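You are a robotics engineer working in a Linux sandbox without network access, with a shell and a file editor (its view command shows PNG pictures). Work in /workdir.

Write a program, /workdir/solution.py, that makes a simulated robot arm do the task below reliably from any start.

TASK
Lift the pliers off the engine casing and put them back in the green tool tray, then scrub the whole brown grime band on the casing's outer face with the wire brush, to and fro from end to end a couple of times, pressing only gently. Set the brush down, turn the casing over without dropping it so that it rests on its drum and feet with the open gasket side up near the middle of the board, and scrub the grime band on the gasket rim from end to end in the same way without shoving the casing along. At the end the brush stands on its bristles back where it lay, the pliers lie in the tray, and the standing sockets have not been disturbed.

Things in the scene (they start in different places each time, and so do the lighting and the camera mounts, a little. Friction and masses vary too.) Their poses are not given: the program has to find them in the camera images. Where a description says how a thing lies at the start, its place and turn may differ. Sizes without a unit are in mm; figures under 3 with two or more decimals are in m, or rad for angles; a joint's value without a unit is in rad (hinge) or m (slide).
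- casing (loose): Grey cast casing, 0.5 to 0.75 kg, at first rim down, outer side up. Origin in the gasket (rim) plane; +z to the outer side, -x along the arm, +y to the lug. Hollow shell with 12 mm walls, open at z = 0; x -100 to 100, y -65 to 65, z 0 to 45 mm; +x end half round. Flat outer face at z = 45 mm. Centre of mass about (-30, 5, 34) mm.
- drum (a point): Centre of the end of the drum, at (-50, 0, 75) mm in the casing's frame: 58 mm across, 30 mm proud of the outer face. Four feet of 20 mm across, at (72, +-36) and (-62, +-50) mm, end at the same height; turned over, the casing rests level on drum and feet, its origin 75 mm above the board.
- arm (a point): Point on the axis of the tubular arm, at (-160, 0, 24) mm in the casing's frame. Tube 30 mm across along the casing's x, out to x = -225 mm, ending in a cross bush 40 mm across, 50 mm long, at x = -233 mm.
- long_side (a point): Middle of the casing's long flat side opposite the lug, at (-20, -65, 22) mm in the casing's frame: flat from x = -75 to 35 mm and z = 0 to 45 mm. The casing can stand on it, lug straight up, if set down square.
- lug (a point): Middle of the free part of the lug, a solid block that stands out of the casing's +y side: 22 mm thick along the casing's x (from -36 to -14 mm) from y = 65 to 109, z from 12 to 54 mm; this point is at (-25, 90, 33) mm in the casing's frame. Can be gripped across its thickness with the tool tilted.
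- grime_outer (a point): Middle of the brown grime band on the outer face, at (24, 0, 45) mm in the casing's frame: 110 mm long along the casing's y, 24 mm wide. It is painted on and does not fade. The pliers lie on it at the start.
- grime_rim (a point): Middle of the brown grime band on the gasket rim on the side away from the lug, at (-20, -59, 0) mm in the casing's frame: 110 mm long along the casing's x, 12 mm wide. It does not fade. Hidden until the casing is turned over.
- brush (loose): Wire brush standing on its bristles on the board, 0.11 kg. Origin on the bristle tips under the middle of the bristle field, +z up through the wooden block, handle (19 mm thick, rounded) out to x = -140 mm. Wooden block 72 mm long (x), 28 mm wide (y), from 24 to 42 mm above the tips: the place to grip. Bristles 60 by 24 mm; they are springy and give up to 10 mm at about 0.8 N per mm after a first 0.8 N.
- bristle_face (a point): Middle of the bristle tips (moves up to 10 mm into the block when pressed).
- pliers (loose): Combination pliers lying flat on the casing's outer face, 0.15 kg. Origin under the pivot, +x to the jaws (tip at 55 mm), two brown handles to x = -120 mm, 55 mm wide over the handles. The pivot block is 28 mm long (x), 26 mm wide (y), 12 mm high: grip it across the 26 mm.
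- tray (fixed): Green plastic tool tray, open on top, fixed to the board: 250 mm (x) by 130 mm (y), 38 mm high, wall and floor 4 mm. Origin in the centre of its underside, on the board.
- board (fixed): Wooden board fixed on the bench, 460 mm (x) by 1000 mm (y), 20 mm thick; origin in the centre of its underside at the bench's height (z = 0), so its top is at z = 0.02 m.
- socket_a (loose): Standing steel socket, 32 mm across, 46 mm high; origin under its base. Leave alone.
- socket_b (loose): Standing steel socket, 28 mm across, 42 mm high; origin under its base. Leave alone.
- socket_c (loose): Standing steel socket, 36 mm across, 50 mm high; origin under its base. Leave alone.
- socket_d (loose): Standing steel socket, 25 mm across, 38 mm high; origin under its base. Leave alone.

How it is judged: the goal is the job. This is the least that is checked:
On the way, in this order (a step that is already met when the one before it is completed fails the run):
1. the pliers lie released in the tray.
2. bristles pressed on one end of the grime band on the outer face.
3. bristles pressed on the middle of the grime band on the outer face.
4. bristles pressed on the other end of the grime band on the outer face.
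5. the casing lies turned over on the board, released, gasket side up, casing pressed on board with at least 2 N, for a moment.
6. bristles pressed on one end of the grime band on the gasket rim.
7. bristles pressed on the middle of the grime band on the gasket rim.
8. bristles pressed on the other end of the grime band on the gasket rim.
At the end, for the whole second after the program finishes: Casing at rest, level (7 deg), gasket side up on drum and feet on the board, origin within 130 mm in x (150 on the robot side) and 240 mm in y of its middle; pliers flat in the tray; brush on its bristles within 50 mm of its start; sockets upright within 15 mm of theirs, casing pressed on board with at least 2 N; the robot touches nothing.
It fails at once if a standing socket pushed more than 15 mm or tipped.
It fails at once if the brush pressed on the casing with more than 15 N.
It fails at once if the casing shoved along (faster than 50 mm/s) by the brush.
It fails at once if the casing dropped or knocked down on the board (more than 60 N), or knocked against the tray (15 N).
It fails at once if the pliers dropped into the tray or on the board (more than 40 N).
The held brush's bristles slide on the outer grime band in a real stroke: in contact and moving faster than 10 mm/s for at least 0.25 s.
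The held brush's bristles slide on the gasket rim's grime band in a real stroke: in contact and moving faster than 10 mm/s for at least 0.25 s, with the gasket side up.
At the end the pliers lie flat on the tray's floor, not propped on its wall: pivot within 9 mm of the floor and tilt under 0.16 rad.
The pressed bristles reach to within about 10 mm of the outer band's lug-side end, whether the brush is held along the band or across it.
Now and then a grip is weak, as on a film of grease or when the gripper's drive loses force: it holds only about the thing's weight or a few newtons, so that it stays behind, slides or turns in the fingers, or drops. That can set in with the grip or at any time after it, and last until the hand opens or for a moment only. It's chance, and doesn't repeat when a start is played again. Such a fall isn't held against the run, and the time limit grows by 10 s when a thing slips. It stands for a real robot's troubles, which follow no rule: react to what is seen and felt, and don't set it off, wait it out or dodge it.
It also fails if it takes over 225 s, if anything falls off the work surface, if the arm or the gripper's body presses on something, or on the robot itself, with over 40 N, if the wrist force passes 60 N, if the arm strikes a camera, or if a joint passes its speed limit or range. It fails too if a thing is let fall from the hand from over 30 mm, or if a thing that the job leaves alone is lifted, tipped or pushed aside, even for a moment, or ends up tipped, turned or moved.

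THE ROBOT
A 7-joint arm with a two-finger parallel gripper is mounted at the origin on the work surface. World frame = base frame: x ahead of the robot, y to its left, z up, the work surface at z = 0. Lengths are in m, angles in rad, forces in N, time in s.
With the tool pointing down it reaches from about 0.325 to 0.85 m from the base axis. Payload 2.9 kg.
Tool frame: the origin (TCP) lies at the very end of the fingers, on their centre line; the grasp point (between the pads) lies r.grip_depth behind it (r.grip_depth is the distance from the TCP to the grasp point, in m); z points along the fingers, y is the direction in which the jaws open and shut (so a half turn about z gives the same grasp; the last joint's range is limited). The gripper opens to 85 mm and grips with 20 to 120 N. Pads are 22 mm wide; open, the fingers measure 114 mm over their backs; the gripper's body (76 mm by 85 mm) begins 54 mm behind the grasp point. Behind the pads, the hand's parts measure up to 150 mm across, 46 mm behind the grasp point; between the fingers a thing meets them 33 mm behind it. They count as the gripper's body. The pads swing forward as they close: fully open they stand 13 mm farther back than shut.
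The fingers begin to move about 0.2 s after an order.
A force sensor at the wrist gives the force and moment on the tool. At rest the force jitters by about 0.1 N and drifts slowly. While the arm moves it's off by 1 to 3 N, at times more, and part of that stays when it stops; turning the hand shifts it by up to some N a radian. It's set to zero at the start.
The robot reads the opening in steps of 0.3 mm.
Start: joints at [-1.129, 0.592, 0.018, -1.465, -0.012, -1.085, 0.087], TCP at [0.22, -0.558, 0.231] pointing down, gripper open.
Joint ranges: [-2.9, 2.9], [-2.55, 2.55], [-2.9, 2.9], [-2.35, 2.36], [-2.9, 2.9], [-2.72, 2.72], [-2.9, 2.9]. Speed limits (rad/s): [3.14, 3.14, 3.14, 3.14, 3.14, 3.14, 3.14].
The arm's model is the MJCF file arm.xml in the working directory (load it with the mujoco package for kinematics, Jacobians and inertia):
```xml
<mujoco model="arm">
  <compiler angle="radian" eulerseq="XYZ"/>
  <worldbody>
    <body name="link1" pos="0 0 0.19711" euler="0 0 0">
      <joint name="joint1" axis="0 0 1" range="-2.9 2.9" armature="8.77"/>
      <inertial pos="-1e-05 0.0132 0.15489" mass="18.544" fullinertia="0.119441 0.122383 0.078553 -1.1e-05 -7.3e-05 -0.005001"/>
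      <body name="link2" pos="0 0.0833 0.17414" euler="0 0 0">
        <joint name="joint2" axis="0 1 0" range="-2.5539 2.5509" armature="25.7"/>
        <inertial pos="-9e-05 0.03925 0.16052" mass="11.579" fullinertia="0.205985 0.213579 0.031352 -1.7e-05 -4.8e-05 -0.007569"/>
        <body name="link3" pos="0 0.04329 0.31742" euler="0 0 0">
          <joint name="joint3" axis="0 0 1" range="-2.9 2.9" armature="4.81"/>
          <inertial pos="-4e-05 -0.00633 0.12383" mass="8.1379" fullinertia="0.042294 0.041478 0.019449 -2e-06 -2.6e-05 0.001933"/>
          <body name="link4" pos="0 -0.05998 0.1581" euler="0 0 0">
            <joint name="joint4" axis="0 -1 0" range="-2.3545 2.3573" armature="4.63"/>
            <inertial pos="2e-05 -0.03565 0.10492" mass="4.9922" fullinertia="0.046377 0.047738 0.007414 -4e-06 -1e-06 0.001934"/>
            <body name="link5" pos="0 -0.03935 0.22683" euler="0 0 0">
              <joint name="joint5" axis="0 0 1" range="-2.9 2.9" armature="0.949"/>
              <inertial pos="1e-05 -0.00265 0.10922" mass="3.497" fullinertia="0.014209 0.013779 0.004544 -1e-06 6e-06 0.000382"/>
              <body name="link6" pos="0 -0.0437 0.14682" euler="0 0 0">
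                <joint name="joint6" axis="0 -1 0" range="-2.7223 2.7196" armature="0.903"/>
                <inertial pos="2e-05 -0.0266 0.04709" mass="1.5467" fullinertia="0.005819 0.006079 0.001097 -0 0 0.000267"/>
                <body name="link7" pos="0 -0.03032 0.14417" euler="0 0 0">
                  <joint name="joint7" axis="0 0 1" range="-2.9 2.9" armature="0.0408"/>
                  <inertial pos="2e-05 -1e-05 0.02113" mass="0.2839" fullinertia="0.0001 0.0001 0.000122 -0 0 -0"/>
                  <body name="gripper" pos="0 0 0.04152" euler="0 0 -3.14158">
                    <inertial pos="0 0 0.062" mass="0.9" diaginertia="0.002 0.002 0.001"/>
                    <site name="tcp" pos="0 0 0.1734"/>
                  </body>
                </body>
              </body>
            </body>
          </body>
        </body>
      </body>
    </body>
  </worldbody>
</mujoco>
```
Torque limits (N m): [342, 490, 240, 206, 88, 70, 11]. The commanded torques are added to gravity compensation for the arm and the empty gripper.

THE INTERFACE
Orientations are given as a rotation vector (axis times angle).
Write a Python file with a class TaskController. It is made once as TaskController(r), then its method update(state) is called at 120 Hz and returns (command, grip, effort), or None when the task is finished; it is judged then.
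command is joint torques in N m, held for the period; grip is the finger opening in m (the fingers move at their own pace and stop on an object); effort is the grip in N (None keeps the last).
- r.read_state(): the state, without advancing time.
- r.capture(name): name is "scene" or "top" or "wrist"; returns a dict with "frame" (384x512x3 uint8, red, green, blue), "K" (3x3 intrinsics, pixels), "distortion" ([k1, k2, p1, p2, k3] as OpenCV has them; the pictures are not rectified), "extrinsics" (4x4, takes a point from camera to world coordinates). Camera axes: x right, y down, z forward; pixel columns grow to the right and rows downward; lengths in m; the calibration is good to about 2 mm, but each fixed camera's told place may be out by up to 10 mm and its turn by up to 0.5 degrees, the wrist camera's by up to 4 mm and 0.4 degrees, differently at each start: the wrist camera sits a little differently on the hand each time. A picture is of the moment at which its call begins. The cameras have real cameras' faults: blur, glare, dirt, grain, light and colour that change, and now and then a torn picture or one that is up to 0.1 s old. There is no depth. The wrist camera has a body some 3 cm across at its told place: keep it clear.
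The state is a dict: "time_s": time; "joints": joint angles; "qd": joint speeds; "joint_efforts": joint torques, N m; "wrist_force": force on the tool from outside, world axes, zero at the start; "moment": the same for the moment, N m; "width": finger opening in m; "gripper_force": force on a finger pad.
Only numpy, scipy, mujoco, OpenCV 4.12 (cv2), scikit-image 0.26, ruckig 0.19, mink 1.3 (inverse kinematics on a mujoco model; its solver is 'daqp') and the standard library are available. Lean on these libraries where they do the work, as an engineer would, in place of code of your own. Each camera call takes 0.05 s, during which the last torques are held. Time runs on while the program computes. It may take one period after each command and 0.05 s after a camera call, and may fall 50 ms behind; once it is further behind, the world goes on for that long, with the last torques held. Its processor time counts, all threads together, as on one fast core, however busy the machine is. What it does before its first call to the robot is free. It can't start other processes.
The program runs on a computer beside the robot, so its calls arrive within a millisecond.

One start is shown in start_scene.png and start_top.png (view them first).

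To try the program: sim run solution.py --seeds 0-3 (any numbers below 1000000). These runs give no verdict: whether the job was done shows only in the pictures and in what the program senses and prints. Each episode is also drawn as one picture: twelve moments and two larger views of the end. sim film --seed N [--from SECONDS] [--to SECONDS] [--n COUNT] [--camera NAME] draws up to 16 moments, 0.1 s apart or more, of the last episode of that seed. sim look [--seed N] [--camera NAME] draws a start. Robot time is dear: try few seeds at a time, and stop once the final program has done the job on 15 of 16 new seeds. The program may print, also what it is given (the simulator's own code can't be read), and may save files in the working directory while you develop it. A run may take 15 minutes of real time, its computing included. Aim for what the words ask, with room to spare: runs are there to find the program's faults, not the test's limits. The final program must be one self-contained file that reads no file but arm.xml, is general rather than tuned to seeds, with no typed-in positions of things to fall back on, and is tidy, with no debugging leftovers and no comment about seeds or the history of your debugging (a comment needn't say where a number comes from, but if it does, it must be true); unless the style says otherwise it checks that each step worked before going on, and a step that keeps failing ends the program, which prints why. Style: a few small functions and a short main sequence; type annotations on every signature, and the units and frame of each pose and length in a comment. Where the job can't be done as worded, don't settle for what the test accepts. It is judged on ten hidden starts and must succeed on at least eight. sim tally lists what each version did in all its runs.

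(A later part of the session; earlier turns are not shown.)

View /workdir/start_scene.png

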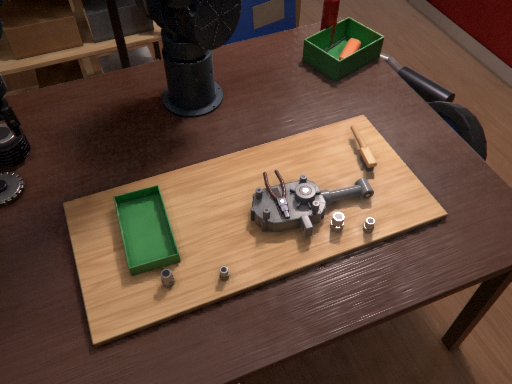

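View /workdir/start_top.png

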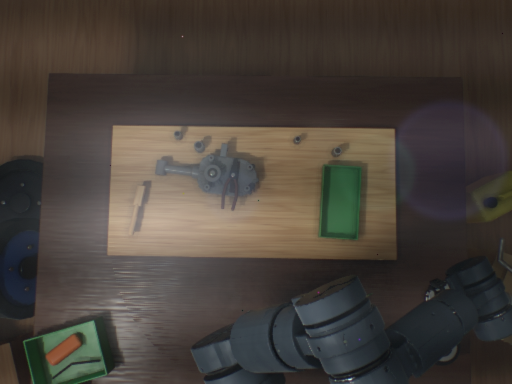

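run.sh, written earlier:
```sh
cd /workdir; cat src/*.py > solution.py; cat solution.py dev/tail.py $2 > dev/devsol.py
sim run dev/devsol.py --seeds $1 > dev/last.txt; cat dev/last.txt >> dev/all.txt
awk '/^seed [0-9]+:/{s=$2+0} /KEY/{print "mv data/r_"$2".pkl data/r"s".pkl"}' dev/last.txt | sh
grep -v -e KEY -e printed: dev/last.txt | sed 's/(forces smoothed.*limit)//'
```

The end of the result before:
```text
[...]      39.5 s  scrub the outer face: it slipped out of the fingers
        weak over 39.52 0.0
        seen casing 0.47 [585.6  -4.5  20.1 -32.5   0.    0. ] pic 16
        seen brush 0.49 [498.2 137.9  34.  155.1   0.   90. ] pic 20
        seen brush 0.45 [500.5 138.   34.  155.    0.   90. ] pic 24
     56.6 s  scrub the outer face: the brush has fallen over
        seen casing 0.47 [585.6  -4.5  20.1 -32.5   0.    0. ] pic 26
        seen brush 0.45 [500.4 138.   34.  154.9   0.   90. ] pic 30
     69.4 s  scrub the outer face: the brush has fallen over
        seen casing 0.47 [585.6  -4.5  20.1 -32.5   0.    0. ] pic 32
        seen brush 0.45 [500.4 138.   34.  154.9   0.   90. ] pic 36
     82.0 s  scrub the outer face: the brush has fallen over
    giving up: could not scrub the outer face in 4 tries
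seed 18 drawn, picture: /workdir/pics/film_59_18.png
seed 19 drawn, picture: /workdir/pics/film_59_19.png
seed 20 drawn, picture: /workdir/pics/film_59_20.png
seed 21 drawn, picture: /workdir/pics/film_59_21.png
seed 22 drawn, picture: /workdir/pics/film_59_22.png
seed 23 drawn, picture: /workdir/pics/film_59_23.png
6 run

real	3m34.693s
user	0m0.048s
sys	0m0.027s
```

```bash
cd /workdir; cp data/r{12,13,14,15,16,17,18,19,20,21,22,23}.pkl data/c; cat > dev/sh3.py <<'E'
from vz import *
ims=[]
for a in sys.argv[1:]:
    s,ks=a.split(':');log,V,found,cell=run(s)
    for k in map(int,ks.split(',')):
        it=[(SH[f[0]],f[1]) for f in found if f[3]==k][-1:]
        for v in V[k-4:k]:
            if v.camera=='wrist': ims.append(draw(v,it,1))
            else: ims.append(cv2.getRectSubPix(draw(v,it,4),(512,300),tuple(v.project(it[0][1][:3,3])*4)))
grid(ims,4,'pics/m.png')
E
python dev/sh3.py 22:11,20 18:11 20:20,24
```

View /workdir/pics/m.png

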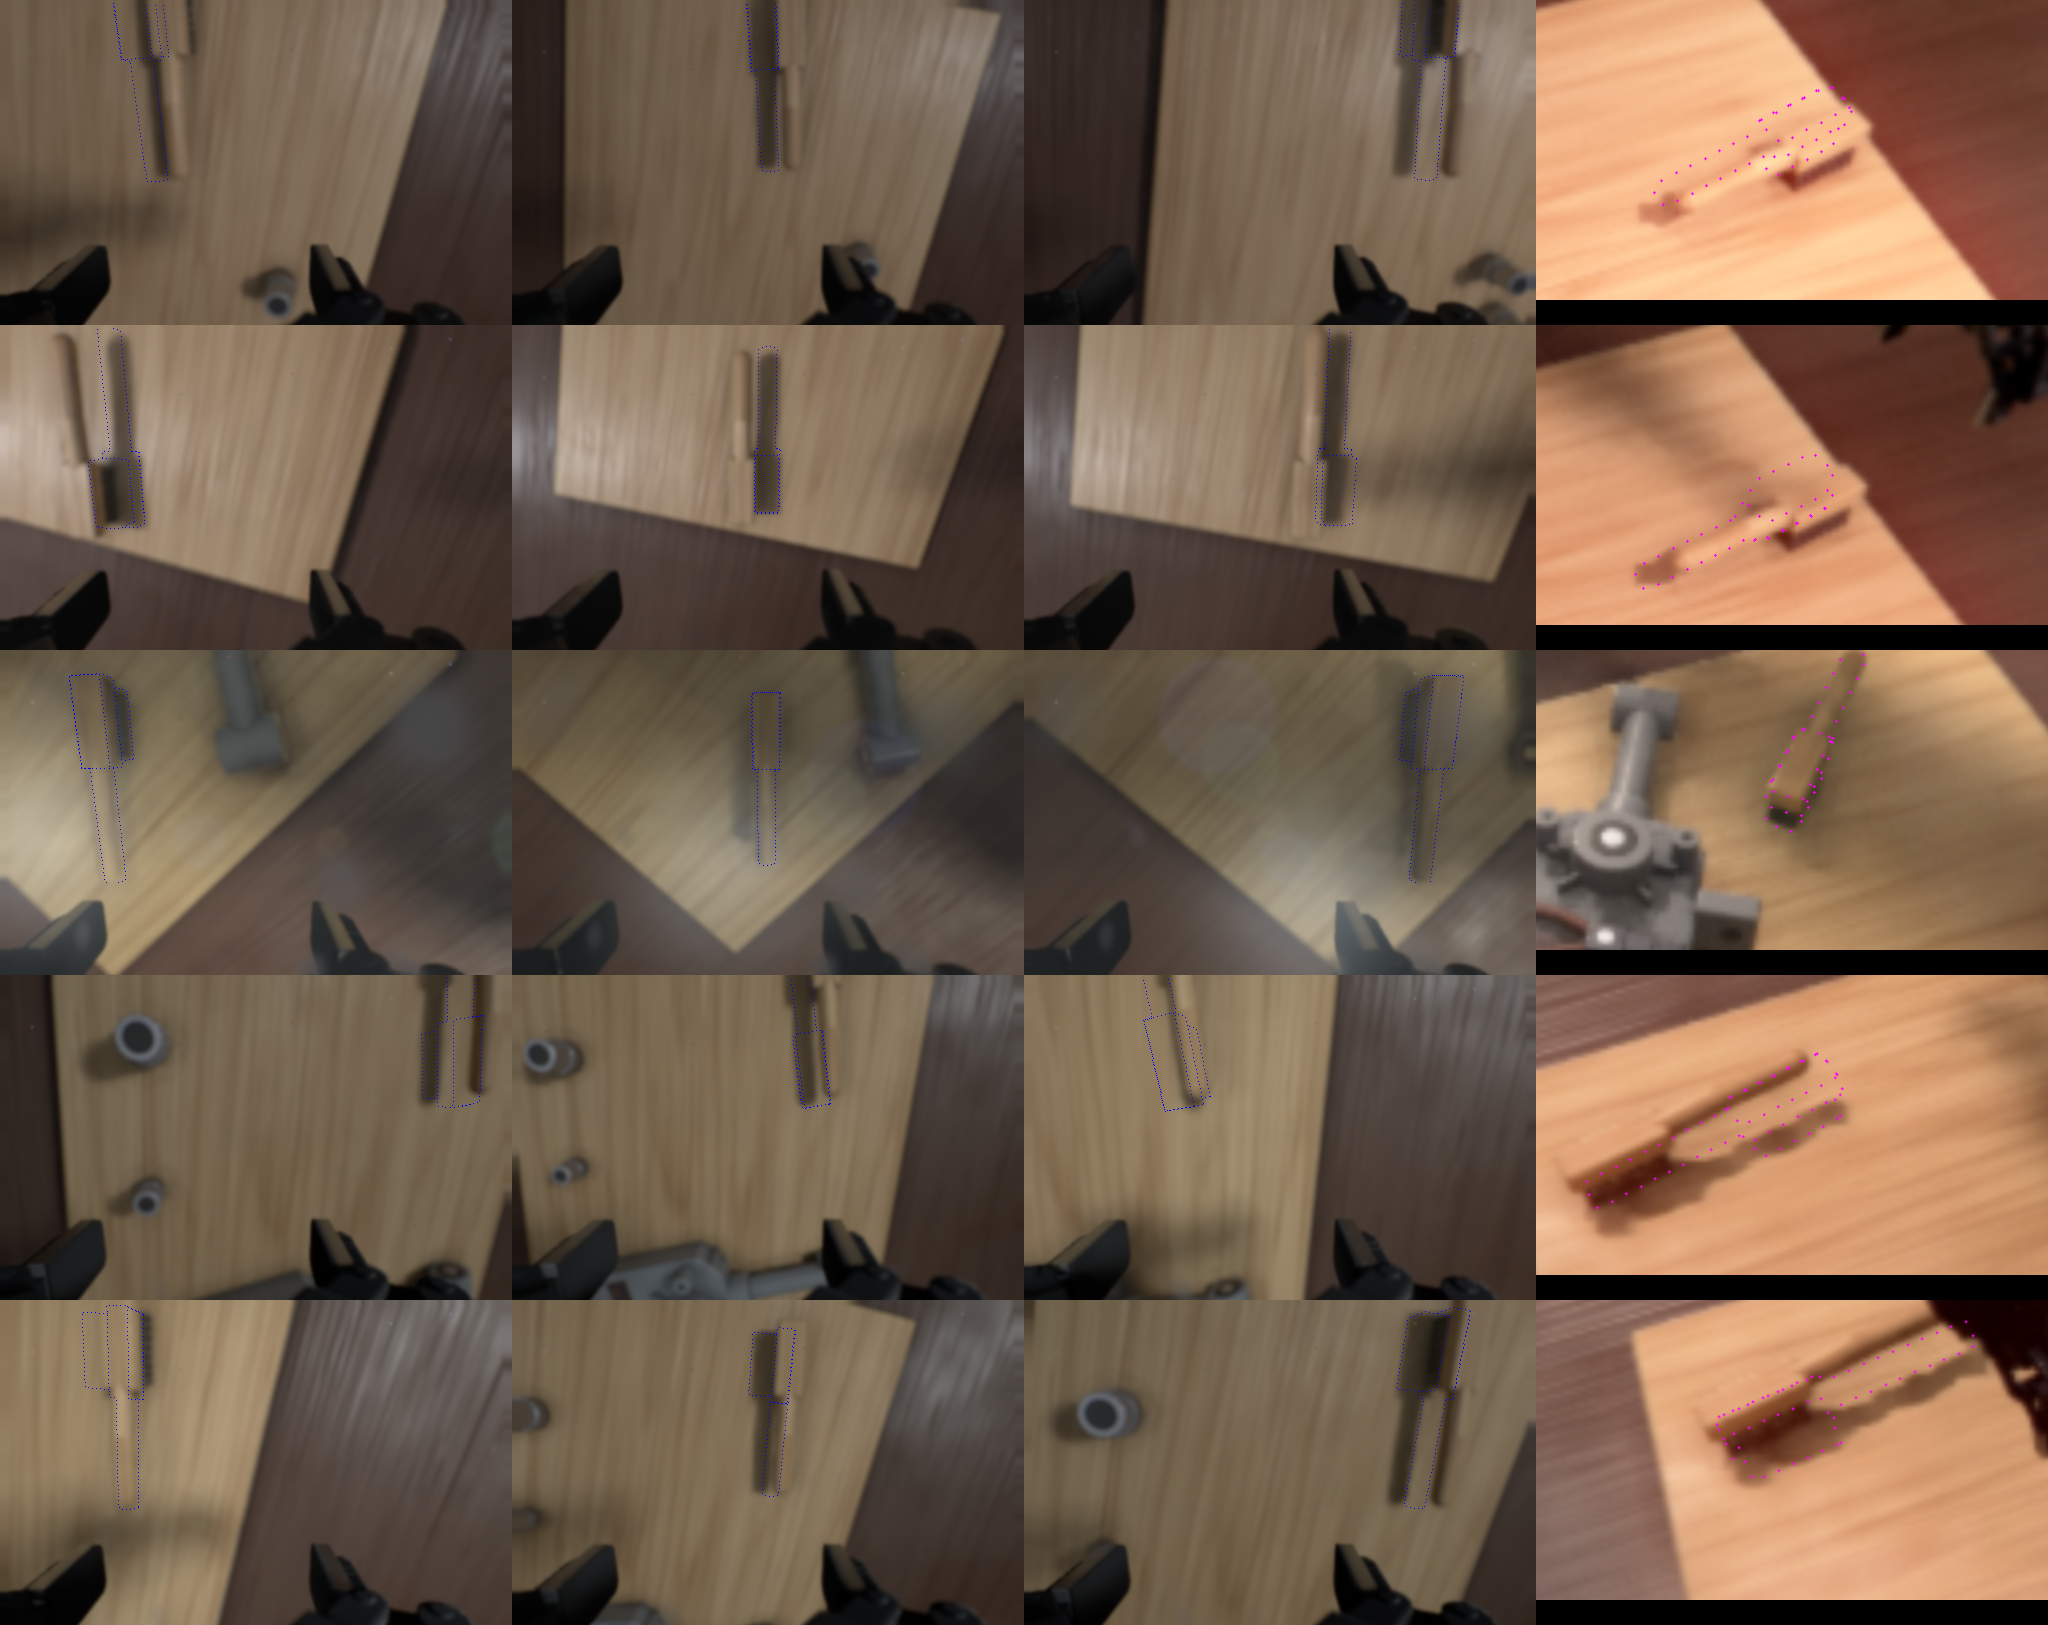

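```bash
cd /workdir; PYTHONPATH=dev python - <<'E'
from ed import *
f='src/20_vision.py'
ed(f,'''    return Sighting(score, (score - 0.1) * len(rates), where)
''','''    return Sighting(score, (score - 0.1) * len(rates) * (brush_light(where, views) if shape is BRUSH else 1), where)
''','def fit(','''def brush_light(where: Frame, views: list[View]) -> float:
    """How light the top of the brush's wood is (0 to 1): low for a fit that has settled on its shadow."""
    ridge = apply(where, np.linspace((-0.13, 0, 0.033), (0.03, 0, 0.033), 24)) + (0, 0, 0.009)
    light = []
    for view in views:
        pixels = view.project(ridge)
        light += list(sample(view.shades["wood"], pixels[None])[0, view.sees(pixels)])
    return float(np.mean(light)) ** 2 if light else 0.0


def fit(''',
'def top_down(views: list[View], cue: str, height: float)','def top_down(views: list[View], cue: str, plane: Array)','at a world height (m), averaged','at a grid of world points (m), averaged','MAP + (0, 0, height)','plane',
cut(f,'    match = np.zeros((turns','def over('),'''    span = int(np.linalg.norm(shape.corners, axis=1).max() / CELL) + 7
    window = tuple(slice(max(index.min() - span, 0), index.max() + span) for index in np.nonzero(area))
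    grid, area = MAP[window], area[window]
    match = np.zeros((turns, *area.shape), np.float32)
    for cue, shade, weight in cues:
        parts = [apply(rest, part) for part, own in zip(shape.parts, shape.shades) if own == shade]
        height = parts[0][:, 2].mean() + {"plain": 0.005, "bristle": -0.006}.get(shade, 0)
        ground = top_down(views, cue, grid + (0, 0, height))
        for sheet, yaw in zip(match, yaws):
            turn = frame(yaw=yaw)
            for layer, kernel in zip(cv2.split(ground), cv2.split(template([apply(turn, part) for part in parts], cue))):
                sheet += weight * cv2.filter2D(layer, -1, kernel, borderType=cv2.BORDER_REPLICATE)
    match[:, ~area] = -9
    near = 3 if shape is BRUSH else 6  # cells around a candidate that give no other
    while True:
        index, row, column = np.unravel_index(match.argmax(), match.shape)
        yield frame(grid[row, column], yaws[index]) @ rest
        match[np.abs(wrap(yaws - yaws[index])) < 0.5,
              max(row - near, 0):row + near + 1, max(column - near, 0):column + near + 1] = -9


''')
E
cat > dev/m4.py <<'E'
from vz import *
from multiprocessing import Pool
def one(f):
    log,pics,found,c=pickle.load(open(f,'rb'));cell=Cell.__new__(Cell);vars(cell).update(c);ims=[];out=[];nv=3 if '/b/' in f else 4
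    for n,w,sc,k in [f for f in found if f[0]=='brush'][:3]:
        V=[View(n,cs,cell.mounts,o) for n,cs,o,t in pics[k-nv:k]]
        cell.casing=[f[1] for f in found if f[0]=='casing' and f[3]<=k][-1]
        for v in V: v.single_out_brush(cell.board,cell.things(CASING,TRAY,SOCKET))
        t=time.time();A=around(cell,w,.15)
        R=[fit(BRUSH,g,V,.008,rounds=2) for g in islice(candidates(BRUSH,BRUSH.resting(),V,A),8)];t=time.time()-t
        i=int(np.argmax([r.evidence for r in R]));R+=[fit(BRUSH,R[i].where@frame(yaw=y),V,.004) for y in (0,np.pi)];r=best(R[-2:])
        S=search(BRUSH,[BRUSH.resting(a) for a in (QUARTER,-QUARTER,np.pi)],V,A)
        fl=max([x.evidence for x in R if np.abs(apply(x.where,BRUSH.corners)-apply(r.where,BRUSH.corners)).mean()>.008]+[0])
        out.append(f'{f[5:-4]} {k} {ps(r.where)[[0,1,3]]} rank {i} sc {r.score:.2f} light {brush_light(r.where,V):.2f} ev {r.evidence:.0f} false {fl:.0f} side {S.evidence:.0f} t {t:.2f}'+(' <<<' if max(fl,S.evidence)>.8*r.evidence else ''))
        if max(fl,S.evidence)>.8*r.evidence or '22' in f or '20' in f:
          for v in V[:nv-1]:
            u=int(np.clip(v.project(apply(r.where,[-.04,0,.03]))[0],65,447));im=draw(v,[(BRUSH,r.where)],1)[:250,u-65:u+65].copy();cv2.putText(im,f'{f[5:-4]} {k}',(2,245),0,.4,(0,255,0));ims.append(im)
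    return out,ims
res=Pool(4).map(one,sorted(glob.glob('data/[bcd]/r*.pkl')))
for o,_ in res: print('\n'.join(o))
grid([i for _,m in res for i in m],14,'pics/m.png')
E
python dev/m4.py
```

View /workdir/pics/m.png

```text
b/r0 10 [ 422.2 -253.3   79.5] rank 4 sc 0.30 light 0.97 ev 93 false 71 side 33 t 0.51
b/r0 16 [ 419.4 -253.7   79.8] rank 0 sc 0.30 light 0.92 ev 91 false 74 side 31 t 0.49 <<<
b/r0 32 [ 420.6 -255.3   72. ] rank 5 sc 0.29 light 0.93 ev 83 false 65 side 30 t 0.53
b/r10 10 [ 429.2  400.8 -140. ] rank 0 sc 0.38 light 0.59 ev 75 false 46 side 17 t 0.49
b/r10 16 [ 431.   396.6 -140.8] rank 0 sc 0.40 light 0.70 ev 97 false 56 side 26 t 0.50
b/r10 32 [ 430.7  396.6 -140.8] rank 1 sc 0.39 light 0.83 ev 113 false 55 side 39 t 0.50
b/r2 11 [ 450.6 -445.2 -163.3] rank 0 sc 0.34 light 0.90 ev 99 false 58 side 35 t 0.48
b/r2 27 [ 450.1 -446.8 -162.8] rank 0 sc 0.33 light 0.91 ev 101 false 48 side 33 t 0.49
b/r3 11 [ 476.9 -393.5  -35.4] rank 6 sc 0.38 light 0.58 ev 85 false 76 side 50 t 0.56 <<<
b/r3 27 [ 476.2 -395.1  -35.3] rank 0 sc 0.40 light 0.59 ev 87 false 76 side 52 t 0.55 <<<
b/r4 10 [ 454.   417.5 -157.3] rank 0 sc 0.41 light 0.69 ev 95 false 65 side 29 t 0.51
b/r4 16 [ 453.3  418.7 -157.3] rank 1 sc 0.39 light 0.65 ev 83 false 62 side 26 t 0.46
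b/r4 32 [ 452.5  419.4 -158.2] rank 0 sc 0.38 light 0.52 ev 67 false 58 side 19 t 0.50 <<<
b/r5 11 [ 500.4 -276.1  -42.3] rank 1 sc 0.35 light 0.86 ev 104 false 45 side 43 t 0.51
b/r5 27 [ 497.4 -277.3  -43.5] rank 0 sc 0.37 light 0.78 ev 77 false 45 side 36 t 0.48
b/r6 10 [ 379.3 -329.  -127.3] rank 0 sc 0.44 light 0.88 ev 136 false 72 side 36 t 0.52
b/r6 16 [ 377.2 -327.8 -126.8] rank 1 sc 0.40 light 0.82 ev 110 false 38 side 39 t 0.47
b/r6 19 [ 375.6 -326.  -125.7] rank 1 sc 0.40 light 0.82 ev 110 false 33 side 38 t 0.49
b/r7 10 [472.5 372.5 -75.4] rank 0 sc 0.44 light 0.99 ev 160 false 92 side 46 t 0.51
b/r7 16 [471.6 372.3 -76. ] rank 1 sc 0.39 light 0.95 ev 124 false 75 side 44 t 0.49
b/r7 37 [472.  373.  -75.8] rank 0 sc 0.44 light 0.99 ev 160 false 104 side 47 t 0.50
b/r8 10 [ 568.  -417.    32.7] rank 1 sc 0.35 light 0.87 ev 97 false 65 side 50 t 0.47
b/r8 16 [ 568.7 -416.9   35.2] rank 6 sc 0.37 light 0.93 ev 115 false 89 side 34 t 0.50
b/r8 19 [ 568.9 -417.6   41.3] rank 0 sc 0.37 light 0.74 ev 90 false 82 side 32 t 0.50 <<<
b/r9 10 [ 380.5 -197.3   76.3] rank 0 sc 0.39 light 0.92 ev 103 false 96 side 39 t 0.49 <<<
b/r9 16 [ 382.4 -198.8   76.5] rank 0 sc 0.41 light 0.85 ev 118 false 96 side 38 t 0.48 <<<
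b/r9 37 [ 382.7 -197.9   75.9] rank 0 sc 0.35 light 0.86 ev 97 false 74 side 47 t 0.47
c/r1 11 [ 534.2  371.  -104.7] rank 0 sc 0.35 light 0.74 ev 110 false 79 side 35 t 0.60
c/r1 20 [ 533.4  371.5 -105.4] rank 0 sc 0.34 light 0.80 ev 114 false 87 side 34 t 0.58
c/r1 50 [ 533.3  371.4 -105.3] rank 0 sc 0.35 light 0.68 ev 101 false 67 side 35 t 0.58
c/r11 11 [572.8 287.4 -69.7] rank 0 sc 0.46 light 0.82 ev 181 false 124 side 50 t 0.60
c/r11 20 [573.3 286.6 -69.9] rank 0 sc 0.43 light 0.82 ev 179 false 112 side 59 t 0.58
c/r11 48 [572.8 287.9 -69.1] rank 0 sc 0.43 light 0.73 ev 140 false 130 side 43 t 0.60 <<<
c/r12 11 [583.3 392.4   2. ] rank 0 sc 0.40 light 0.83 ev 160 false 121 side 48 t 0.53
c/r12 26 [584.5 392.6   2. ] rank 0 sc 0.42 light 0.82 ev 166 false 126 side 47 t 0.56
c/r13 11 [550.5 350.3  21.5] rank 0 sc 0.37 light 0.97 ev 171 false 130 side 42 t 0.57
c/r13 26 [551.4 351.3  21.5] rank 1 sc 0.38 light 0.96 ev 169 false 130 side 50 t 0.56
c/r14 11 [ 399.8  442.8 -115.9] rank 0 sc 0.41 light 0.89 ev 165 false 101 side 18 t 0.52
c/r14 21 [ 399.3  442.8 -115.9] rank 0 sc 0.41 light 0.85 ev 159 false 91 side 17 t 0.50
c/r15 11 [449.7 387.3 -29.4] rank 0 sc 0.38 light 0.98 ev 161 false 88 side 36 t 0.54
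c/r15 24 [447.4 388.5 -30.2] rank 0 sc 0.37 light 0.99 ev 175 false 124 side 35 t 0.55
c/r16 11 [534.8 303.1 -60.3] rank 0 sc 0.40 light 0.80 ev 149 false 124 side 49 t 0.58 <<<
c/r16 27 [535.3 302.  -60.5] rank 0 sc 0.40 light 0.84 ev 165 false 128 side 42 t 0.55
c/r17 11 [572.  350.9   2.7] rank 0 sc 0.33 light 0.59 ev 89 false 62 side 22 t 0.59
c/r17 15 [571.3 350.8   3.1] rank 1 sc 0.37 light 0.93 ev 161 false 122 side 47 t 0.53
c/r17 30 [573.  352.    3.8] rank 1 sc 0.38 light 0.93 ev 162 false 123 side 41 t 0.56
c/r18 11 [498.4 274.5 -44.5] rank 0 sc 0.29 light 0.59 ev 68 false 53 side 17 t 0.57
c/r18 20 [512.2 283.5 -36.8] rank 0 sc 0.27 light 0.53 ev 48 false 40 side 15 t 0.54 <<<
c/r18 24 [511.8 284.  -36.3] rank 0 sc 0.28 light 0.71 ev 76 false 50 side 18 t 0.58
c/r19 11 [525.2 399.8   1.3] rank 0 sc 0.44 light 0.92 ev 192 false 136 side 47 t 0.52
c/r19 18 [488.2 399.    1.7] rank 0 sc 0.44 light 0.94 ev 181 false 125 side 43 t 0.50
c/r19 26 [487.3 399.    1.9] rank 0 sc 0.43 light 0.92 ev 190 false 129 side 40 t 0.50
c/r20 11 [ 440.5 -453.7  -82.7] rank 1 sc 0.41 light 0.57 ev 109 false 42 side 28 t 0.51
c/r20 20 [ 468.6 -337.1  -76.8] rank 6 sc 0.19 light 0.74 ev 44 false 39 side 29 t 0.54 <<<
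c/r20 24 [ 454.2 -427.3  -77.8] rank 1 sc 0.37 light 0.94 ev 156 false 88 side 58 t 0.56
c/r21 11 [ 507.5 -370.8  -75.1] rank 0 sc 0.34 light 0.88 ev 137 false 101 side 35 t 0.53
c/r21 20 [ 506.1 -362.2  -62.5] rank 0 sc 0.36 light 0.99 ev 85 false 42 side 30 t 0.49
c/r21 24 [ 504.4 -361.   -63.6] rank 2 sc 0.34 light 0.76 ev 117 false 114 side 31 t 0.52 <<<
c/r22 11 [569.1 442.8 100.1] rank 5 sc 0.44 light 0.78 ev 124 false 50 side 69 t 0.54
c/r22 20 [568.6 441.5 101. ] rank 7 sc 0.38 light 0.87 ev 142 false 34 side 70 t 0.53
c/r22 26 [568.6 441.7 101.1] rank 2 sc 0.37 light 0.90 ev 142 false 31 side 66 t 0.55
c/r23 11 [ 486.   373.4 -126.9] rank 0 sc 0.36 light 0.94 ev 149 false 103 side 29 t 0.51
c/r23 20 [503.7 145.1 -25.2] rank 7 sc 0.18 light 0.41 ev 13 false 11 side 170 t 0.53 <<<
c/r23 24 [525.9 165.7 -24. ] rank 5 sc 0.20 light 0.88 ev 43 false 23 side 190 t 0.55 <<<
c/r6 11 [ 378.1 -330.1 -128. ] rank 0 sc 0.40 light 0.89 ev 163 false 101 side 56 t 0.49
c/r6 23 [ 377.9 -330.4 -128. ] rank 1 sc 0.35 light 0.85 ev 130 false 49 side 40 t 0.50
c/r6 45 [ 377.5 -333.2 -121.8] rank 0 sc 0.36 light 0.85 ev 131 false 41 side 39 t 0.50
c/r8 11 [ 567.8 -416.8   33.2] rank 0 sc 0.34 light 0.88 ev 125 false 76 side 52 t 0.52
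c/r8 20 [ 558.9 -423.2   43.7] rank 1 sc 0.36 light 0.88 ev 129 false 104 side 28 t 0.51 <<<
c/r8 48 [ 565.9 -419.7   36.4] rank 0 sc 0.36 light 0.93 ev 144 false 92 side 33 t 0.53
```

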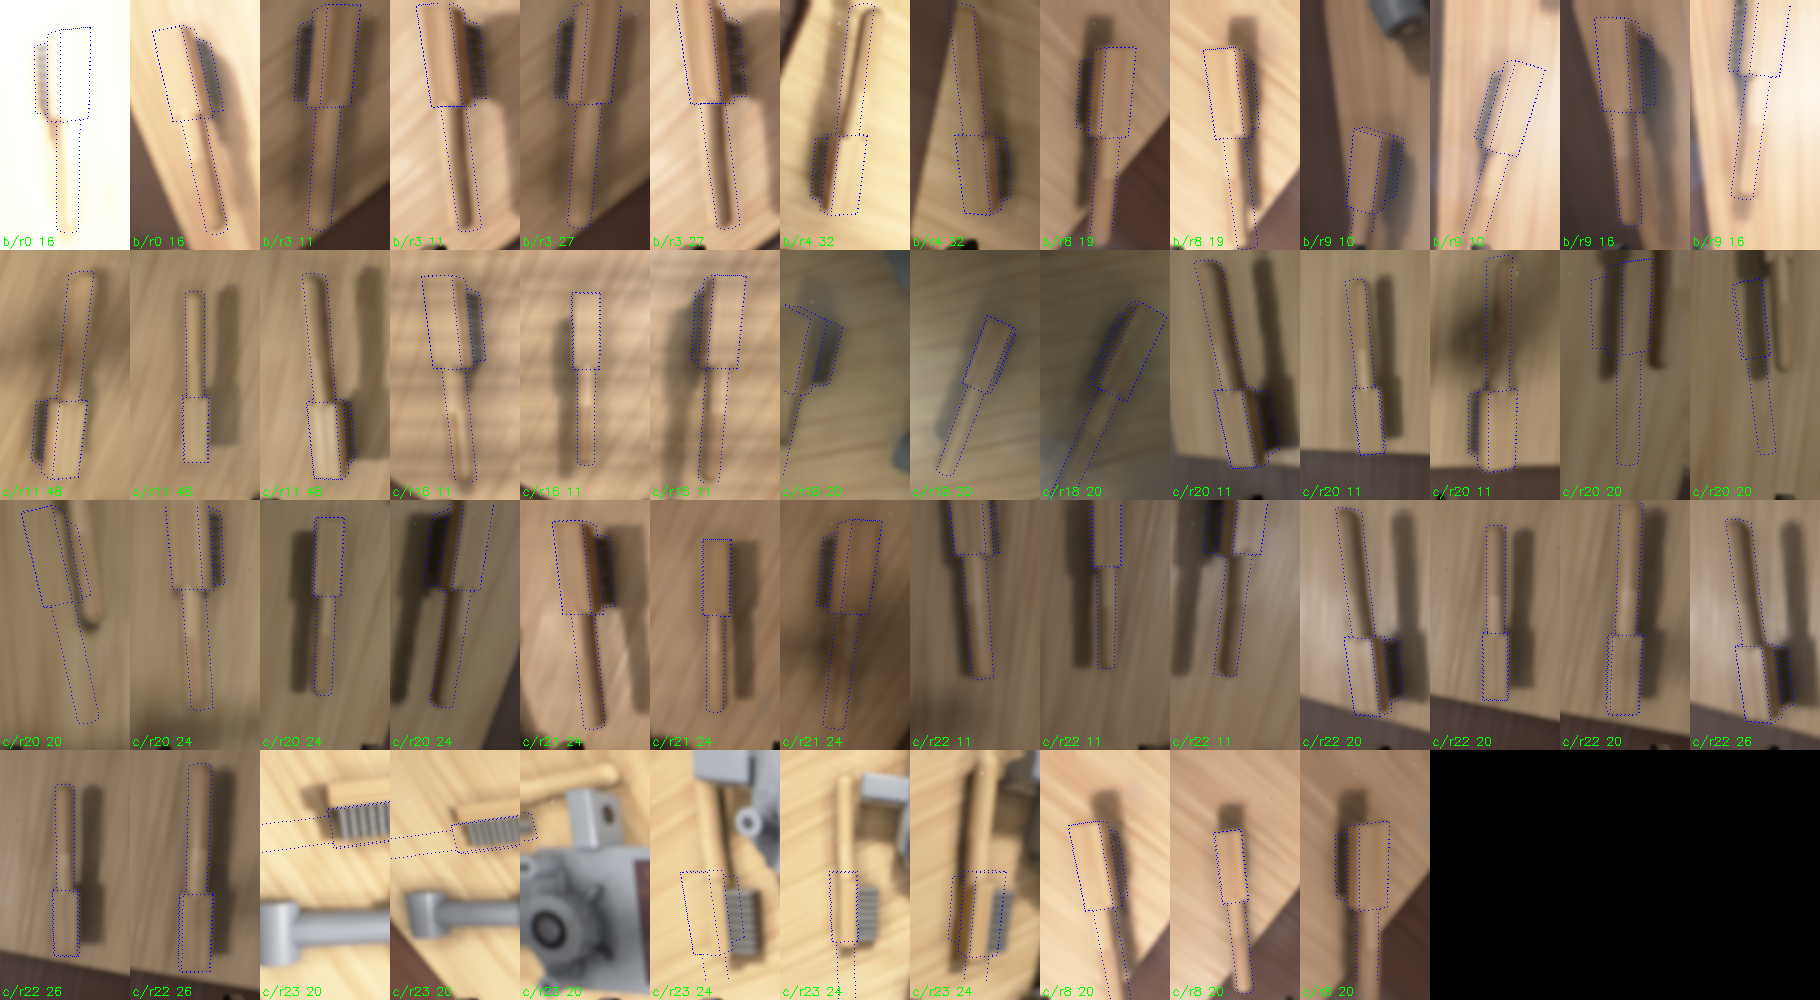

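```bash
cd /workdir; PYTHONPATH=dev python - <<'E'
from ed import *
ed('src/20_vision.py','float(np.mean(light)) ** 2 if','min(float(np.mean(light)) / 0.85, 1.0) ** 3 if')
ed('src/30_arm.py','''        self.state = state
        self.wrenches.append''','''        self.state = state
        if state["gripper_force"] > 0.3:
            self.last_felt = state["joints"]
        self.wrenches.append''','''        self.wrenches: deque''','''        self.last_felt = self.joints  # rad, the joints when the pads last touched something
        self.wrenches: deque''')
f='src/50_jobs.py'
ed(f,'frame((*arm.pose[:2], cell.pliers[2, 3]), heading(in_hand(arm, hold)))','left_at(arm, hold)','frame((*arm.pose[:2], BOARD_Z), heading(in_hand(arm, hold)))','left_at(arm, hold)','def ferry','''def left_at(arm: Arm, hold: Frame) -> Frame:
    """Frame on the board below where the thing was last felt in the fingers."""
    where = arm.kin.forward(arm.last_felt) @ np.linalg.inv(hold)
    return frame((*where[:2, 3], BOARD_Z), heading(where))


def ferry''','0.045, 5','0.045, 4')
f='src/40_cell.py'
ed(f,'''    tilted = best([propped''','''    if shape is BRUSH and flat.score > 0.33:
        return flat
    tilted = best([propped''','search(shape, rests, views, area).where','search(shape, rests, views, area, 4 if shape is BRUSH else 2).where','before, 0.15), 5)','before, 0.15), 8)')
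E
cat > dev/m6.py <<'E'
from vz import *
import vz
from multiprocessing import Pool
W=[(1,.7,2),(1,1.2,2),(1,1,1),(1,.5,1),(1,1.5,1.5),(1,.7,3),(1,.4,.6)]
def one(f):
    log,pics,found,c=pickle.load(open(f,'rb'));cell=Cell.__new__(Cell);vars(cell).update(c);nv=3 if '/b/' in f else 4
    n,w,sc,k=[f for f in found if f[0]=='brush'][0]
    VV=[View(n,cs,cell.mounts,o) for n,cs,o,t in pics[:7]+pics[k-nv:k]];cell.casing=[f[1] for f in found if f[0]=='casing'][1];cell.pliers=[f[1] for f in found if f[0]=='pliers'][0]
    for v in VV: v.single_out_brush(cell.board,cell.things(CASING,TRAY,SOCKET,PLIERS))
    A=around(cell,w,.15);tr=search(BRUSH,[BRUSH.resting()],VV,A,10).where;out=[]
    area = cell.on_board() & away_from(cell.cloud(CASING, TRAY), 0.02)
    for a,b,c in W:
        vz.BRUSH_CUES[:]=[("edges", "plain", a), ("wood", "plain", b), ("atop", "plain", 1.5),("bristle", "bristle", c)]
        for V,ar in ((VV[:7],area),(VV[7:],A)):
            out.append(next((i for i,g in enumerate(islice(candidates(BRUSH,BRUSH.resting(),V,ar),20)) if np.abs(apply(np.linalg.inv(tr)@g,BRUSH.corners)-BRUSH.corners).mean(0)@[.5,1,0]<.009),20))
    vz.BRUSH_CUES[:]=[("edges", "plain", 1), ("wood", "plain", .7), ("atop", "plain", 1.5),("bristle", "bristle", 2)]
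    r=search(BRUSH,[BRUSH.resting()],VV[:7],area,5).where
    return out+[int(1e3*np.linalg.norm(r[:3,3]-tr[:3,3]))]
F=sorted(glob.glob('data/[bcd]/r*.pkl'));res=np.array(Pool(4).map(one,F))
for f,r in zip(F,res): print(f.ljust(16),r)
print(res.mean(0))
E
python dev/m6.py
cat > dev/m7.py <<'E'
from vz import *
from multiprocessing import Pool
class R: grip_depth=.0187
def one(seed):
    g=np.random.default_rng(seed);U=g.uniform;cell=Cell.__new__(Cell);cell.robot=R;cell.board=frame((.56,0,0));cell.pliers=None
    while True:
        s=g.choice([-1,1]);cell.tray=frame((U(.5,.66),s*U(.28,.41),.02),U(-.25,.25));cell.brush=frame((U(.38,.6),-s*U(.2,.45),.02),U(-3.14,3.14))
        cell.sockets=[frame((U(.66,.77),k*U(.11,.27),.02)) for k in (1,1,-1,-1)];cell.casing=frame((U(.44,.68),U(-.2,.2),.02),U(-3.14,3.14));C=cell.cloud(CASING)
        if cKDTree(cell.cloud(TRAY,SOCKET,BRUSH)[:,:2]).query(C[:,:2])[0].min()>.02 and C[:,0].min()>.33 and C[:,0].max()<.79 and cKDTree(cell.cloud(TRAY,BRUSH)).query(cell.cloud(SOCKET))[0].min()>.01: break
    q=np.array([-1.129,.6,.02,-1.47,-.01,-1.085,.087]);a=cell.arm=Arm(dict(joints=q));out=[];t=time.process_time()
    def go(p):
        r=a.kin.solve(line(a.pose,p),a.joints)
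        if r is None: raise Setback('unreach %s'%p)
        a.joints=r[-1];a.pose=p
    try:
      for i in range(7):
        if casing_turned(cell): break
        m=apply(cell.casing,CASING_MIDDLE);y=nearest_yaw(cell,m,heading(cell.casing)+QUARTER);go(np.r_[m[:2]-.05*np.array([np.cos(y),np.sin(y)]),m[2]+.2,y,0,0])
        st,h,tr=plan_casing(cell);P=tool_path(st,h);e=backed(tool_pose(cell.casing@h),APPROACH);go(at_height(e,max(e[2],cell.clear_height())));go(e)
        for p in P: go(p)
        go(backed(p,.08))
        d=cKDTree(cell.cloud(TRAY,SOCKET,BRUSH)).query(np.concatenate([apply(casing_frame(x),CASING.cloud) for x in st]))[0].min()
        out.append(('S%d'%(st[0,4]*1e3) if st[0,4] else 'R%.1f'%tr)+'(%d)'%(d*1e3));cell.casing=casing_frame(st[-1]*(1,1,1,1,0)+np.r_[g.normal(size=3)*[.002,.002,.005],0,0])
      else: out.append('LOOP')
    except Setback as e: out.append('FAIL '+str(e)+str(stance_of(cell.casing)))
    return seed,' '.join(out),round(time.process_time()-t,1)
if __name__=='__main__':
  import re,collections
  res=Pool(4).map(one,range(200))
  for r in res:
    if 'FAIL' in r[1] or r[1].count('(')>3 or min(map(int,re.findall(r'\((\d+)\)',r[1])))<16: print(r)
  print(collections.Counter(re.sub(r'\(\d+\)','',r[1]) for r in res).most_common(12),np.mean([r[2] for r in res]),max(r[2] for r in res))
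E
python dev/m7.py
```

```text
data/b/r0.pkl    [ 0 20  0  0  0  0  0  0  0  0  0 20  0  0  2]
data/b/r10.pkl   [20  0  0 20  0 20 20  0  0 20 20  0  0  0  1]
data/b/r2.pkl    [0 0 0 0 0 0 0 0 0 0 0 0 0 0 3]
data/b/r3.pkl    [0 0 0 0 0 0 0 0 0 0 0 0 0 0 1]
data/b/r4.pkl    [0 0 0 0 0 0 0 0 0 0 0 0 0 0 1]
data/b/r5.pkl    [0 0 0 0 0 0 0 0 0 0 0 0 0 0 1]
data/b/r6.pkl    [ 0  0  0  0  0 20  0  0 20 20 20  0  0  0  2]
data/b/r7.pkl    [0 0 0 0 0 0 0 0 0 0 0 0 0 0 0]
data/b/r8.pkl    [ 1 20  0 20  0 20  0 20  0 20  3  3  0 20  1]
data/b/r9.pkl    [ 0  0  0 20  0 20  0 20  0 20  0  0  0  0  0]
data/c/r1.pkl    [20  0 20  0 20  0 20  0 20 20 20  0 20  0  2]
data/c/r11.pkl   [0 0 0 0 0 0 0 0 0 0 0 0 0 0 1]
data/c/r12.pkl   [0 0 0 0 0 0 0 0 0 0 0 0 0 0 0]
data/c/r13.pkl   [ 2  0 20  0  0  0  2  0  0  0  5  1  3  0  1]
data/c/r14.pkl   [0 0 0 0 0 0 0 0 0 0 0 0 0 0 0]
data/c/r15.pkl   [0 0 0 0 0 0 0 0 0 0 0 0 0 0 0]
data/c/r16.pkl   [0 0 0 0 0 0 0 0 0 0 0 0 0 0 0]
data/c/r17.pkl   [ 5  3  4  1  0  0  3  2  0  0 17  6  2  0  3]
data/c/r18.pkl   [ 0  0  0  0  0  0  0  0  0 20  0  0  0  0  1]
data/c/r19.pkl   [0 0 0 0 0 0 0 0 0 0 0 0 0 0 1]
data/c/r20.pkl   [14  1 20  0  1  0 20  0  1  0 20  1 20  0  0]
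data/c/r21.pkl   [0 0 0 0 0 0 0 0 0 0 0 0 0 0 2]
data/c/r22.pkl   [ 20   5   4   0   0   0   3   2   1   0  20  20   1   0 111]
data/c/r23.pkl   [0 0 0 0 0 0 0 0 0 0 0 0 0 0 0]
data/c/r6.pkl    [ 0  0  0  0  0 20  0  0 20 20 20  0  0  0  1]
data/c/r8.pkl    [ 1 20  0 20  0 20  0 20  0 20  2 20  0 20  1]
[3.1923 2.6538 2.6154 3.1154 0.8077 4.6154 2.6154 2.4615 2.3846 6.1538 5.6538 2.7308 1.7692 1.5385 5.2308]
(0, 'FAIL there is no room to take the casing by its lug[ 0.4551 -0.06    1.5329  0.      0.    ]', 0.9)
(27, 'FAIL there is no room to take the casing by its lug[ 0.433  -0.0874  1.26    0.      0.    ]', 0.8)
(43, 'S10(68) S10(74) R1.0(84) R1.0(135)', 1.1)
(122, 'FAIL there is no room to take the casing by its lug[0.4706 0.0331 1.7606 0.     0.    ]', 0.8)
(156, 'S10(65) S10(64) R0.6(85) R1.0(47)', 1.0)
(191, 'FAIL there is no room to take the casing by its lug[ 0.4588 -0.01    1.5648  0.      0.    ]', 0.9)
[('S10 R1.0 R1.0', 142), ('S10 R0.6 R0.6', 20), ('R0.6 R0.6', 6), ('S10 R0.2 R0.6', 5), ('S10 R0.6 R1.0', 5), ('R0.2 R0.6', 4), ('S70 R1.0 R1.0', 3), ('R0.6 R1.0', 2), ('R0.2 R0.2', 2), ('S10 R0.2 R0.2', 2), ('FAIL there is no room to take the casing by its lug[ 0.4551 -0.06    1.5329  0.      0.    ]', 1), ('FAIL there is no room to take the casing by its lug[ 0.433  -0.0874  1.26    0.      0.    ]', 1)] 0.7180000000000001 1.1
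```

```bash
cd /workdir; PYTHONPATH=dev python - <<'E'
from ed import *
ed('src/20_vision.py','"plain", 0.7)','"plain", 0.8)','"bristle", 2.0)','"bristle", 1.0)')
ed('src/40_cell.py','found = best(fit(BRUSH, rough @ frame(yaw=yaw), [*views, *earlier], 0.004) for yaw in (0, np.pi))','found = best(fit(BRUSH, rough @ frame(yaw=yaw), [*views, *earlier], 0.004) for yaw in (0, -0.1, 0.1, np.pi))')
ed('src/30_arm.py','margin: float = 0.04','margin: float = 0.025')
ed('src/60_casing.py','cell.arm.joints, 0.12)','cell.arm.joints, 0.06)','(10, 0, 25) if start[3] < 3 else (-10, 0, -25)','np.array([10, 0, 25, -9]) * (1 if start[3] < 3 else -1)')
E
python dev/m7.py
(echo "STROKES=2;LAST='rim';SALT=0;INJ={'brush':[('weak',6,9)],'rim':[('weak',6,9)],'casing':[('none',0,0),('drop',1,4)]}"; cat dev/inj_base.py) > dev/inj.py
time sh dev/run.sh 22,24,25,26 dev/inj.py | grep -v -e 'pic [57]$' -e pliers
```

```text
(156, 'S10(65) S10(64) R0.6(85) R1.0(47)', 1.1)
[('S10 R1.0 R1.0', 147), ('S10 R0.6 R0.6', 20), ('R0.6 R0.6', 6), ('S10 R0.2 R0.6', 5), ('S10 R0.6 R1.0', 5), ('R0.2 R0.6', 4), ('S70 R1.0 R1.0', 3), ('R0.6 R1.0', 2), ('R0.2 R0.2', 2), ('S10 R0.2 R0.2', 2), ('S10 R0.6 R0.2', 1), ('R1.0 R1.0', 1)] 0.7430000000000001 1.1
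seed 22: ran (160.52 s, 10.24 s of it while the program computed)
  peaks : {'wrist_N': 10.24, 'joint_speed': 0.63}
        seen brush 0.39 [569.5 439.9  20.  101.1   0.    0. ] pic 11
     17.1 s  find the things: done
        INJECT brush weak 44.1
        WEAK 44.65 0.0276
     44.7 s  the brush slipped; gripping it afresh
        weak over 44.71 0.0276
        seen brush 0.51 [652.4 -33.3  65.1 -23.3   0.    0. ] pic 15
        seen brush 0.41 [570.2 440.1  20.  100.7   0.    0. ] pic 19
     66.8 s  scrub the outer face: done
        seen casing 0.42 [633.3 -51.2  20.1  65.4   0.    0. ] pic 21
        plan [ 0.608 -0.106  1.142  0.     0.01 ] [0.439 0.149 0.357 0.    0.01 ] traction 1.0 tool z [-0.   -0.17 -0.98] x [ 0.   -0.98  0.17]
        INJECT casing none 75.5
        seen casing 0.47 [494.9 169.6  20.1  20.3   0.    0. ] pic 23
        plan [0.439 0.149 0.354 0.    0.   ] [0.473 0.055 0.354 1.571 0.   ] traction 1.0 tool z [-0.   -0.71 -0.71] x [ 0.   -0.71  0.71]
        INJECT casing drop 90.7
        WEAK 90.94 0.0221
     91.5 s  turn the casing over: it slipped out of the fingers
        weak over 91.48 0.0
        seen casing 0.47 [501.3 148.8  20.1  20.2   0.    0. ] pic 25
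        seen casing 0.46 [501.4 148.7  20.1  20.3   0.    0. ] pic 27
        plan [0.445 0.128 0.355 0.    0.   ] [0.48  0.034 0.355 1.571 0.   ] traction 1.0 tool z [-0.   -0.71 -0.71] x [ 0.   -0.71  0.71]
        seen casing 0.34 [524.   88.4  86.6  20.   -0.   92.1] pic 29
        seen casing 0.41 [524.8  87.9  85.   20.2   0.   90. ] pic 31
        plan [0.481 0.034 0.353 1.571 0.   ] [ 0.515 -0.06   0.353  3.142  0.   ] traction 1.0 tool z [ 0.   -0.71  0.71] x [ 0.   -0.71 -0.71]
        seen casing 0.4 [572.1 -39.1  95.1  20.    0.  180. ] pic 33
    124.6 s  turn the casing over: done
        INJECT rim weak 136.5
        WEAK 137.13 0.0276
    137.2 s  the brush slipped; gripping it afresh
        weak over 137.19 0.0276
        seen brush 0.31 [574.2  25.9  95.1  18.3   0.   -0. ] pic 34
        seen brush 0.41 [570.2 440.5  20.  101.6   0.    0. ] pic 38
    157.8 s  scrub the gasket rim: done
seed 24: ran (154.01 s, 10.68 s of it while the program computed)
  peaks : {'wrist_N': 7.76, 'joint_speed': 0.64}
        seen brush 0.31 [ 454.9 -368.7   20.   -90.5    0.     0. ] pic 11
     16.4 s  find the things: done
        INJECT brush weak 44.3
        WEAK 44.96 0.0281
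     45.0 s  the brush slipped; gripping it afresh
        weak over 45.02 0.0281
        seen brush 0.27 [ 698.9   85.9   65.1 -101.6    0.     0. ] pic 15
        seen brush 0.33 [ 454.8 -364.7   20.   -96.9    0.     0. ] pic 19
     64.5 s  scrub the outer face: done
        seen casing 0.37 [674.3  74.4  20.1 -15.3   0.    0. ] pic 21
        plan [ 0.616  0.09  -0.267  0.     0.01 ] [ 0.539  0.096 -0.005  0.     0.01 ] traction 1.0 tool z [-0.   -0.17 -0.98] x [ 0.   -0.98  0.17]
        INJECT casing none 72.2
        seen casing 0.38 [599.4  95.6  20.1  -0.6   0.    0. ] pic 23
        plan [ 0.539  0.096 -0.01   0.     0.   ] [ 0.538 -0.004 -0.01   1.571  0.   ] traction 1.0 tool z [-0.   -0.71 -0.71] x [ 0.   -0.71  0.71]
        INJECT casing drop 85.4
        WEAK 85.59 0.0221
     86.1 s  turn the casing over: it slipped out of the fingers
        weak over 86.11 0.0
        seen casing 0.37 [599.2  68.2  20.1  -1.2   0.    0. ] pic 25
        seen casing 0.39 [598.5  67.5  20.1  -1.1   0.    0. ] pic 27
        plan [ 0.539  0.069 -0.019  0.     0.   ] [ 0.537 -0.032 -0.019  1.571  0.   ] traction 1.0 tool z [-0.   -0.71 -0.71] x [ 0.   -0.71  0.71]
        seen casing 0.2 [603.1  10.1  84.8  -1.    0.   90. ] pic 29
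        seen casing 0.3 [600.5  -3.7  85.   -1.3   0.   90. ] pic 31
        plan [ 0.54  -0.037 -0.024  1.571  0.   ] [ 0.537 -0.137 -0.024  3.142  0.   ] traction 1.0 tool z [ 0.   -0.71  0.71] x [ 0.   -0.71 -0.71]
        seen casing 0.33 [ 599.5 -132.6   98.    -1.2    0.   177.3] pic 33
        seen casing 0.39 [ 597.9 -133.8   95.1   -1.6    0.   180. ] pic 35
    119.4 s  turn the casing over: done
        INJECT rim weak 132.8
        WEAK 133.26 0.0278
    133.3 s  the brush slipped; gripping it afresh
        weak over 133.32 0.0278
        seen brush 0.26 [ 548.5  -74.4   95.1 -179.9    0.     0. ] pic 36
        seen brush 0.3 [ 452.4 -371.    20.   -93.9    0.     0. ] pic 40
    151.2 s  scrub the gasket rim: done
seed 25: ran (181.45 s, 16.27 s of it while the program computed)
  peaks : {'wrist_N': 8.66, 'joint_speed': 0.64}
        seen brush 0.36 [ 510.8 -331.6   20.  -120.8    0.     0. ] pic 11
     16.9 s  find the things: done
        INJECT brush weak 44.1
        WEAK 44.72 0.0276
     44.8 s  the brush slipped; gripping it afresh
        weak over 44.77 0.0276
        seen brush 0.26 [ 577.5 -101.    65.1  133.6    0.     0. ] pic 15
     46.8 s  scrub the outer face: the fingers closed to 0 mm, not 28 mm
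        seen casing 0.46 [ 557.2  -57.3   20.1 -135.2    0.     0. ] pic 17
        seen brush 0.41 [ 635.8 -171.1   20.   136.     0.     0. ] pic 21
        seen brush 0.41 [ 635.1 -171.    20.   132.2    0.     0. ] pic 25
        seen brush 0.33 [ 511.3 -334.    20.  -118.     0.     0. ] pic 29
     89.3 s  scrub the outer face: done
        seen casing 0.46 [ 557.   -57.2   20.1 -135.3    0.     0. ] pic 31
        plan [ 0.6   -0.015 -2.362  0.     0.01 ] [ 0.54  -0.06  -3.147  0.     0.01 ] traction 1.0 tool z [-0.   -0.17 -0.98] x [ 0.   -0.98  0.17]
        INJECT casing none 99.2
        seen casing 0.46 [480.1 -59.4  20.1 179.7   0.    0. ] pic 33
        plan [ 0.54  -0.06   3.136  0.     0.   ] [0.54  0.001 3.136 1.571 0.   ] traction 0.6 tool z [-0.   -0.71 -0.71] x [ 0.   -0.71  0.71]
        INJECT casing drop 112.3
        WEAK 112.47 0.0221
    113.0 s  turn the casing over: it slipped out of the fingers
        weak over 113.01 0.0
        seen casing 0.46 [480.1 -54.   20.1 179.1   0.    0. ] pic 35
        seen casing 0.46 [480.1 -53.9  20.1 179.1   0.    0. ] pic 37
        plan [ 0.54  -0.055  3.126  0.     0.   ] [0.541 0.005 3.126 1.571 0.   ] traction 0.6 tool z [-0.   -0.71 -0.71] x [ 0.   -0.71  0.71]
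        seen casing 0.35 [480.  -28.8  85.5 179.3   0.   90.9] pic 39
        seen casing 0.43 [477.9 -28.2  85.  179.1   0.   90. ] pic 41
        plan [0.538 0.006 3.126 1.571 0.   ] [0.539 0.066 3.126 3.142 0.   ] traction 0.6 tool z [ 0.   -0.71  0.71] x [ 0.   -0.71 -0.71]
        WEAK 139.03 0.0213
        weak over 139.43 0.0208
        seen casing 0.37 [478.4  67.3  97.7 179.4  -0.  176.4] pic 43
        seen casing 0.43 [478.9  70.2  95.1 178.9   0.  180. ] pic 45
    146.9 s  turn the casing over: done
        INJECT rim weak 158.7
        WEAK 159.26 0.0276
    159.3 s  the brush slipped; gripping it afresh
        weak over 159.3 0.0276
        seen brush 0.36 [451.4  12.7  95.1  -1.5   0.    0. ] pic 46
        seen brush 0.36 [ 513.1 -330.1   20.  -117.8    0.     0. ] pic 50
    178.7 s  scrub the gasket rim: done
seed 26: ran (136.54 s, 18.94 s of it while the program computed)
  peaks : {'wrist_N': 7.13, 'joint_speed': 0.64}
        seen brush 0.29 [423.6 410.2  20.  115.5   0.    0. ] pic 11
     17.7 s  find the things: done
        INJECT brush weak 43.6
        WEAK 44.07 0.0278
     44.1 s  the brush slipped; gripping it afresh
        weak over 44.12 0.0278
        seen brush 0.39 [ 610.2  -53.7   65.1 -167.9    0.     0. ] pic 15
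        seen brush 0.27 [425.  407.4  20.  116.5   0.    0. ] pic 19
     66.7 s  scrub the outer face: done
        seen casing 0.45 [615.6 -27.4  20.1 -81.4   0.    0. ] pic 21
        plan [ 0.607  0.032 -1.42   0.     0.01 ] [0.42  0.12  0.413 0.    0.01 ] traction 1.0 tool z [ 0.   -0.17 -0.98] x [ 0.    0.98 -0.17]
        INJECT casing none 75.7
        seen casing 0.21 [ 454.3  144.8   95.1 -157.1    0.   180. ] pic 23
        seen casing 0.19 [ 458.1  147.2   95.1 -157.4    0.  -180. ] pic 25
     86.3 s  turn the casing over: done
        INJECT rim weak 97.6
     96.4 s  the brush slipped; gripping it afresh
        seen brush 0.16 [517.1 105.   95.1  23.4   0.    0. ] pic 26
     97.3 s  scrub the gasket rim: the brush cannot be made out in the pictures
        seen casing 0.19 [ 458.6  147.4   95.1 -157.2    0.  -180. ] pic 28
        seen brush 0.36 [583.6  16.8  34.   40.3   0.  -90. ] pic 32
        seen brush 0.4 [585.6  19.9  34.   37.1   0.  -90. ] pic 36
    111.9 s  scrub the gasket rim: the brush has fallen over
        seen casing 0.19 [ 458.7  147.5   95.1 -157.3    0.  -180. ] pic 38
        seen brush 0.42 [586.3  20.4  34.   37.1   0.  -90. ] pic 42
    122.0 s  scrub the gasket rim: the brush has fallen over
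        seen casing 0.19 [ 459.1  147.6   95.1 -157.5    0.  -180. ] pic 44
        seen brush 0.42 [586.2  20.4  34.   37.1   0.  -90. ] pic 48
    131.9 s  scrub the gasket rim: the brush has fallen over
    giving up: could not scrub the gasket rim in 4 tries
seed 22 drawn, picture: /workdir/pics/film_63_22.png
seed 24 drawn, picture: /workdir/pics/film_63_24.png
seed 25 drawn, picture: /workdir/pics/film_63_25.png
seed 26 drawn, picture: /workdir/pics/film_63_26.png
4 run

real	3m16.781s
user	0m0.052s
sys	0m0.020s
```

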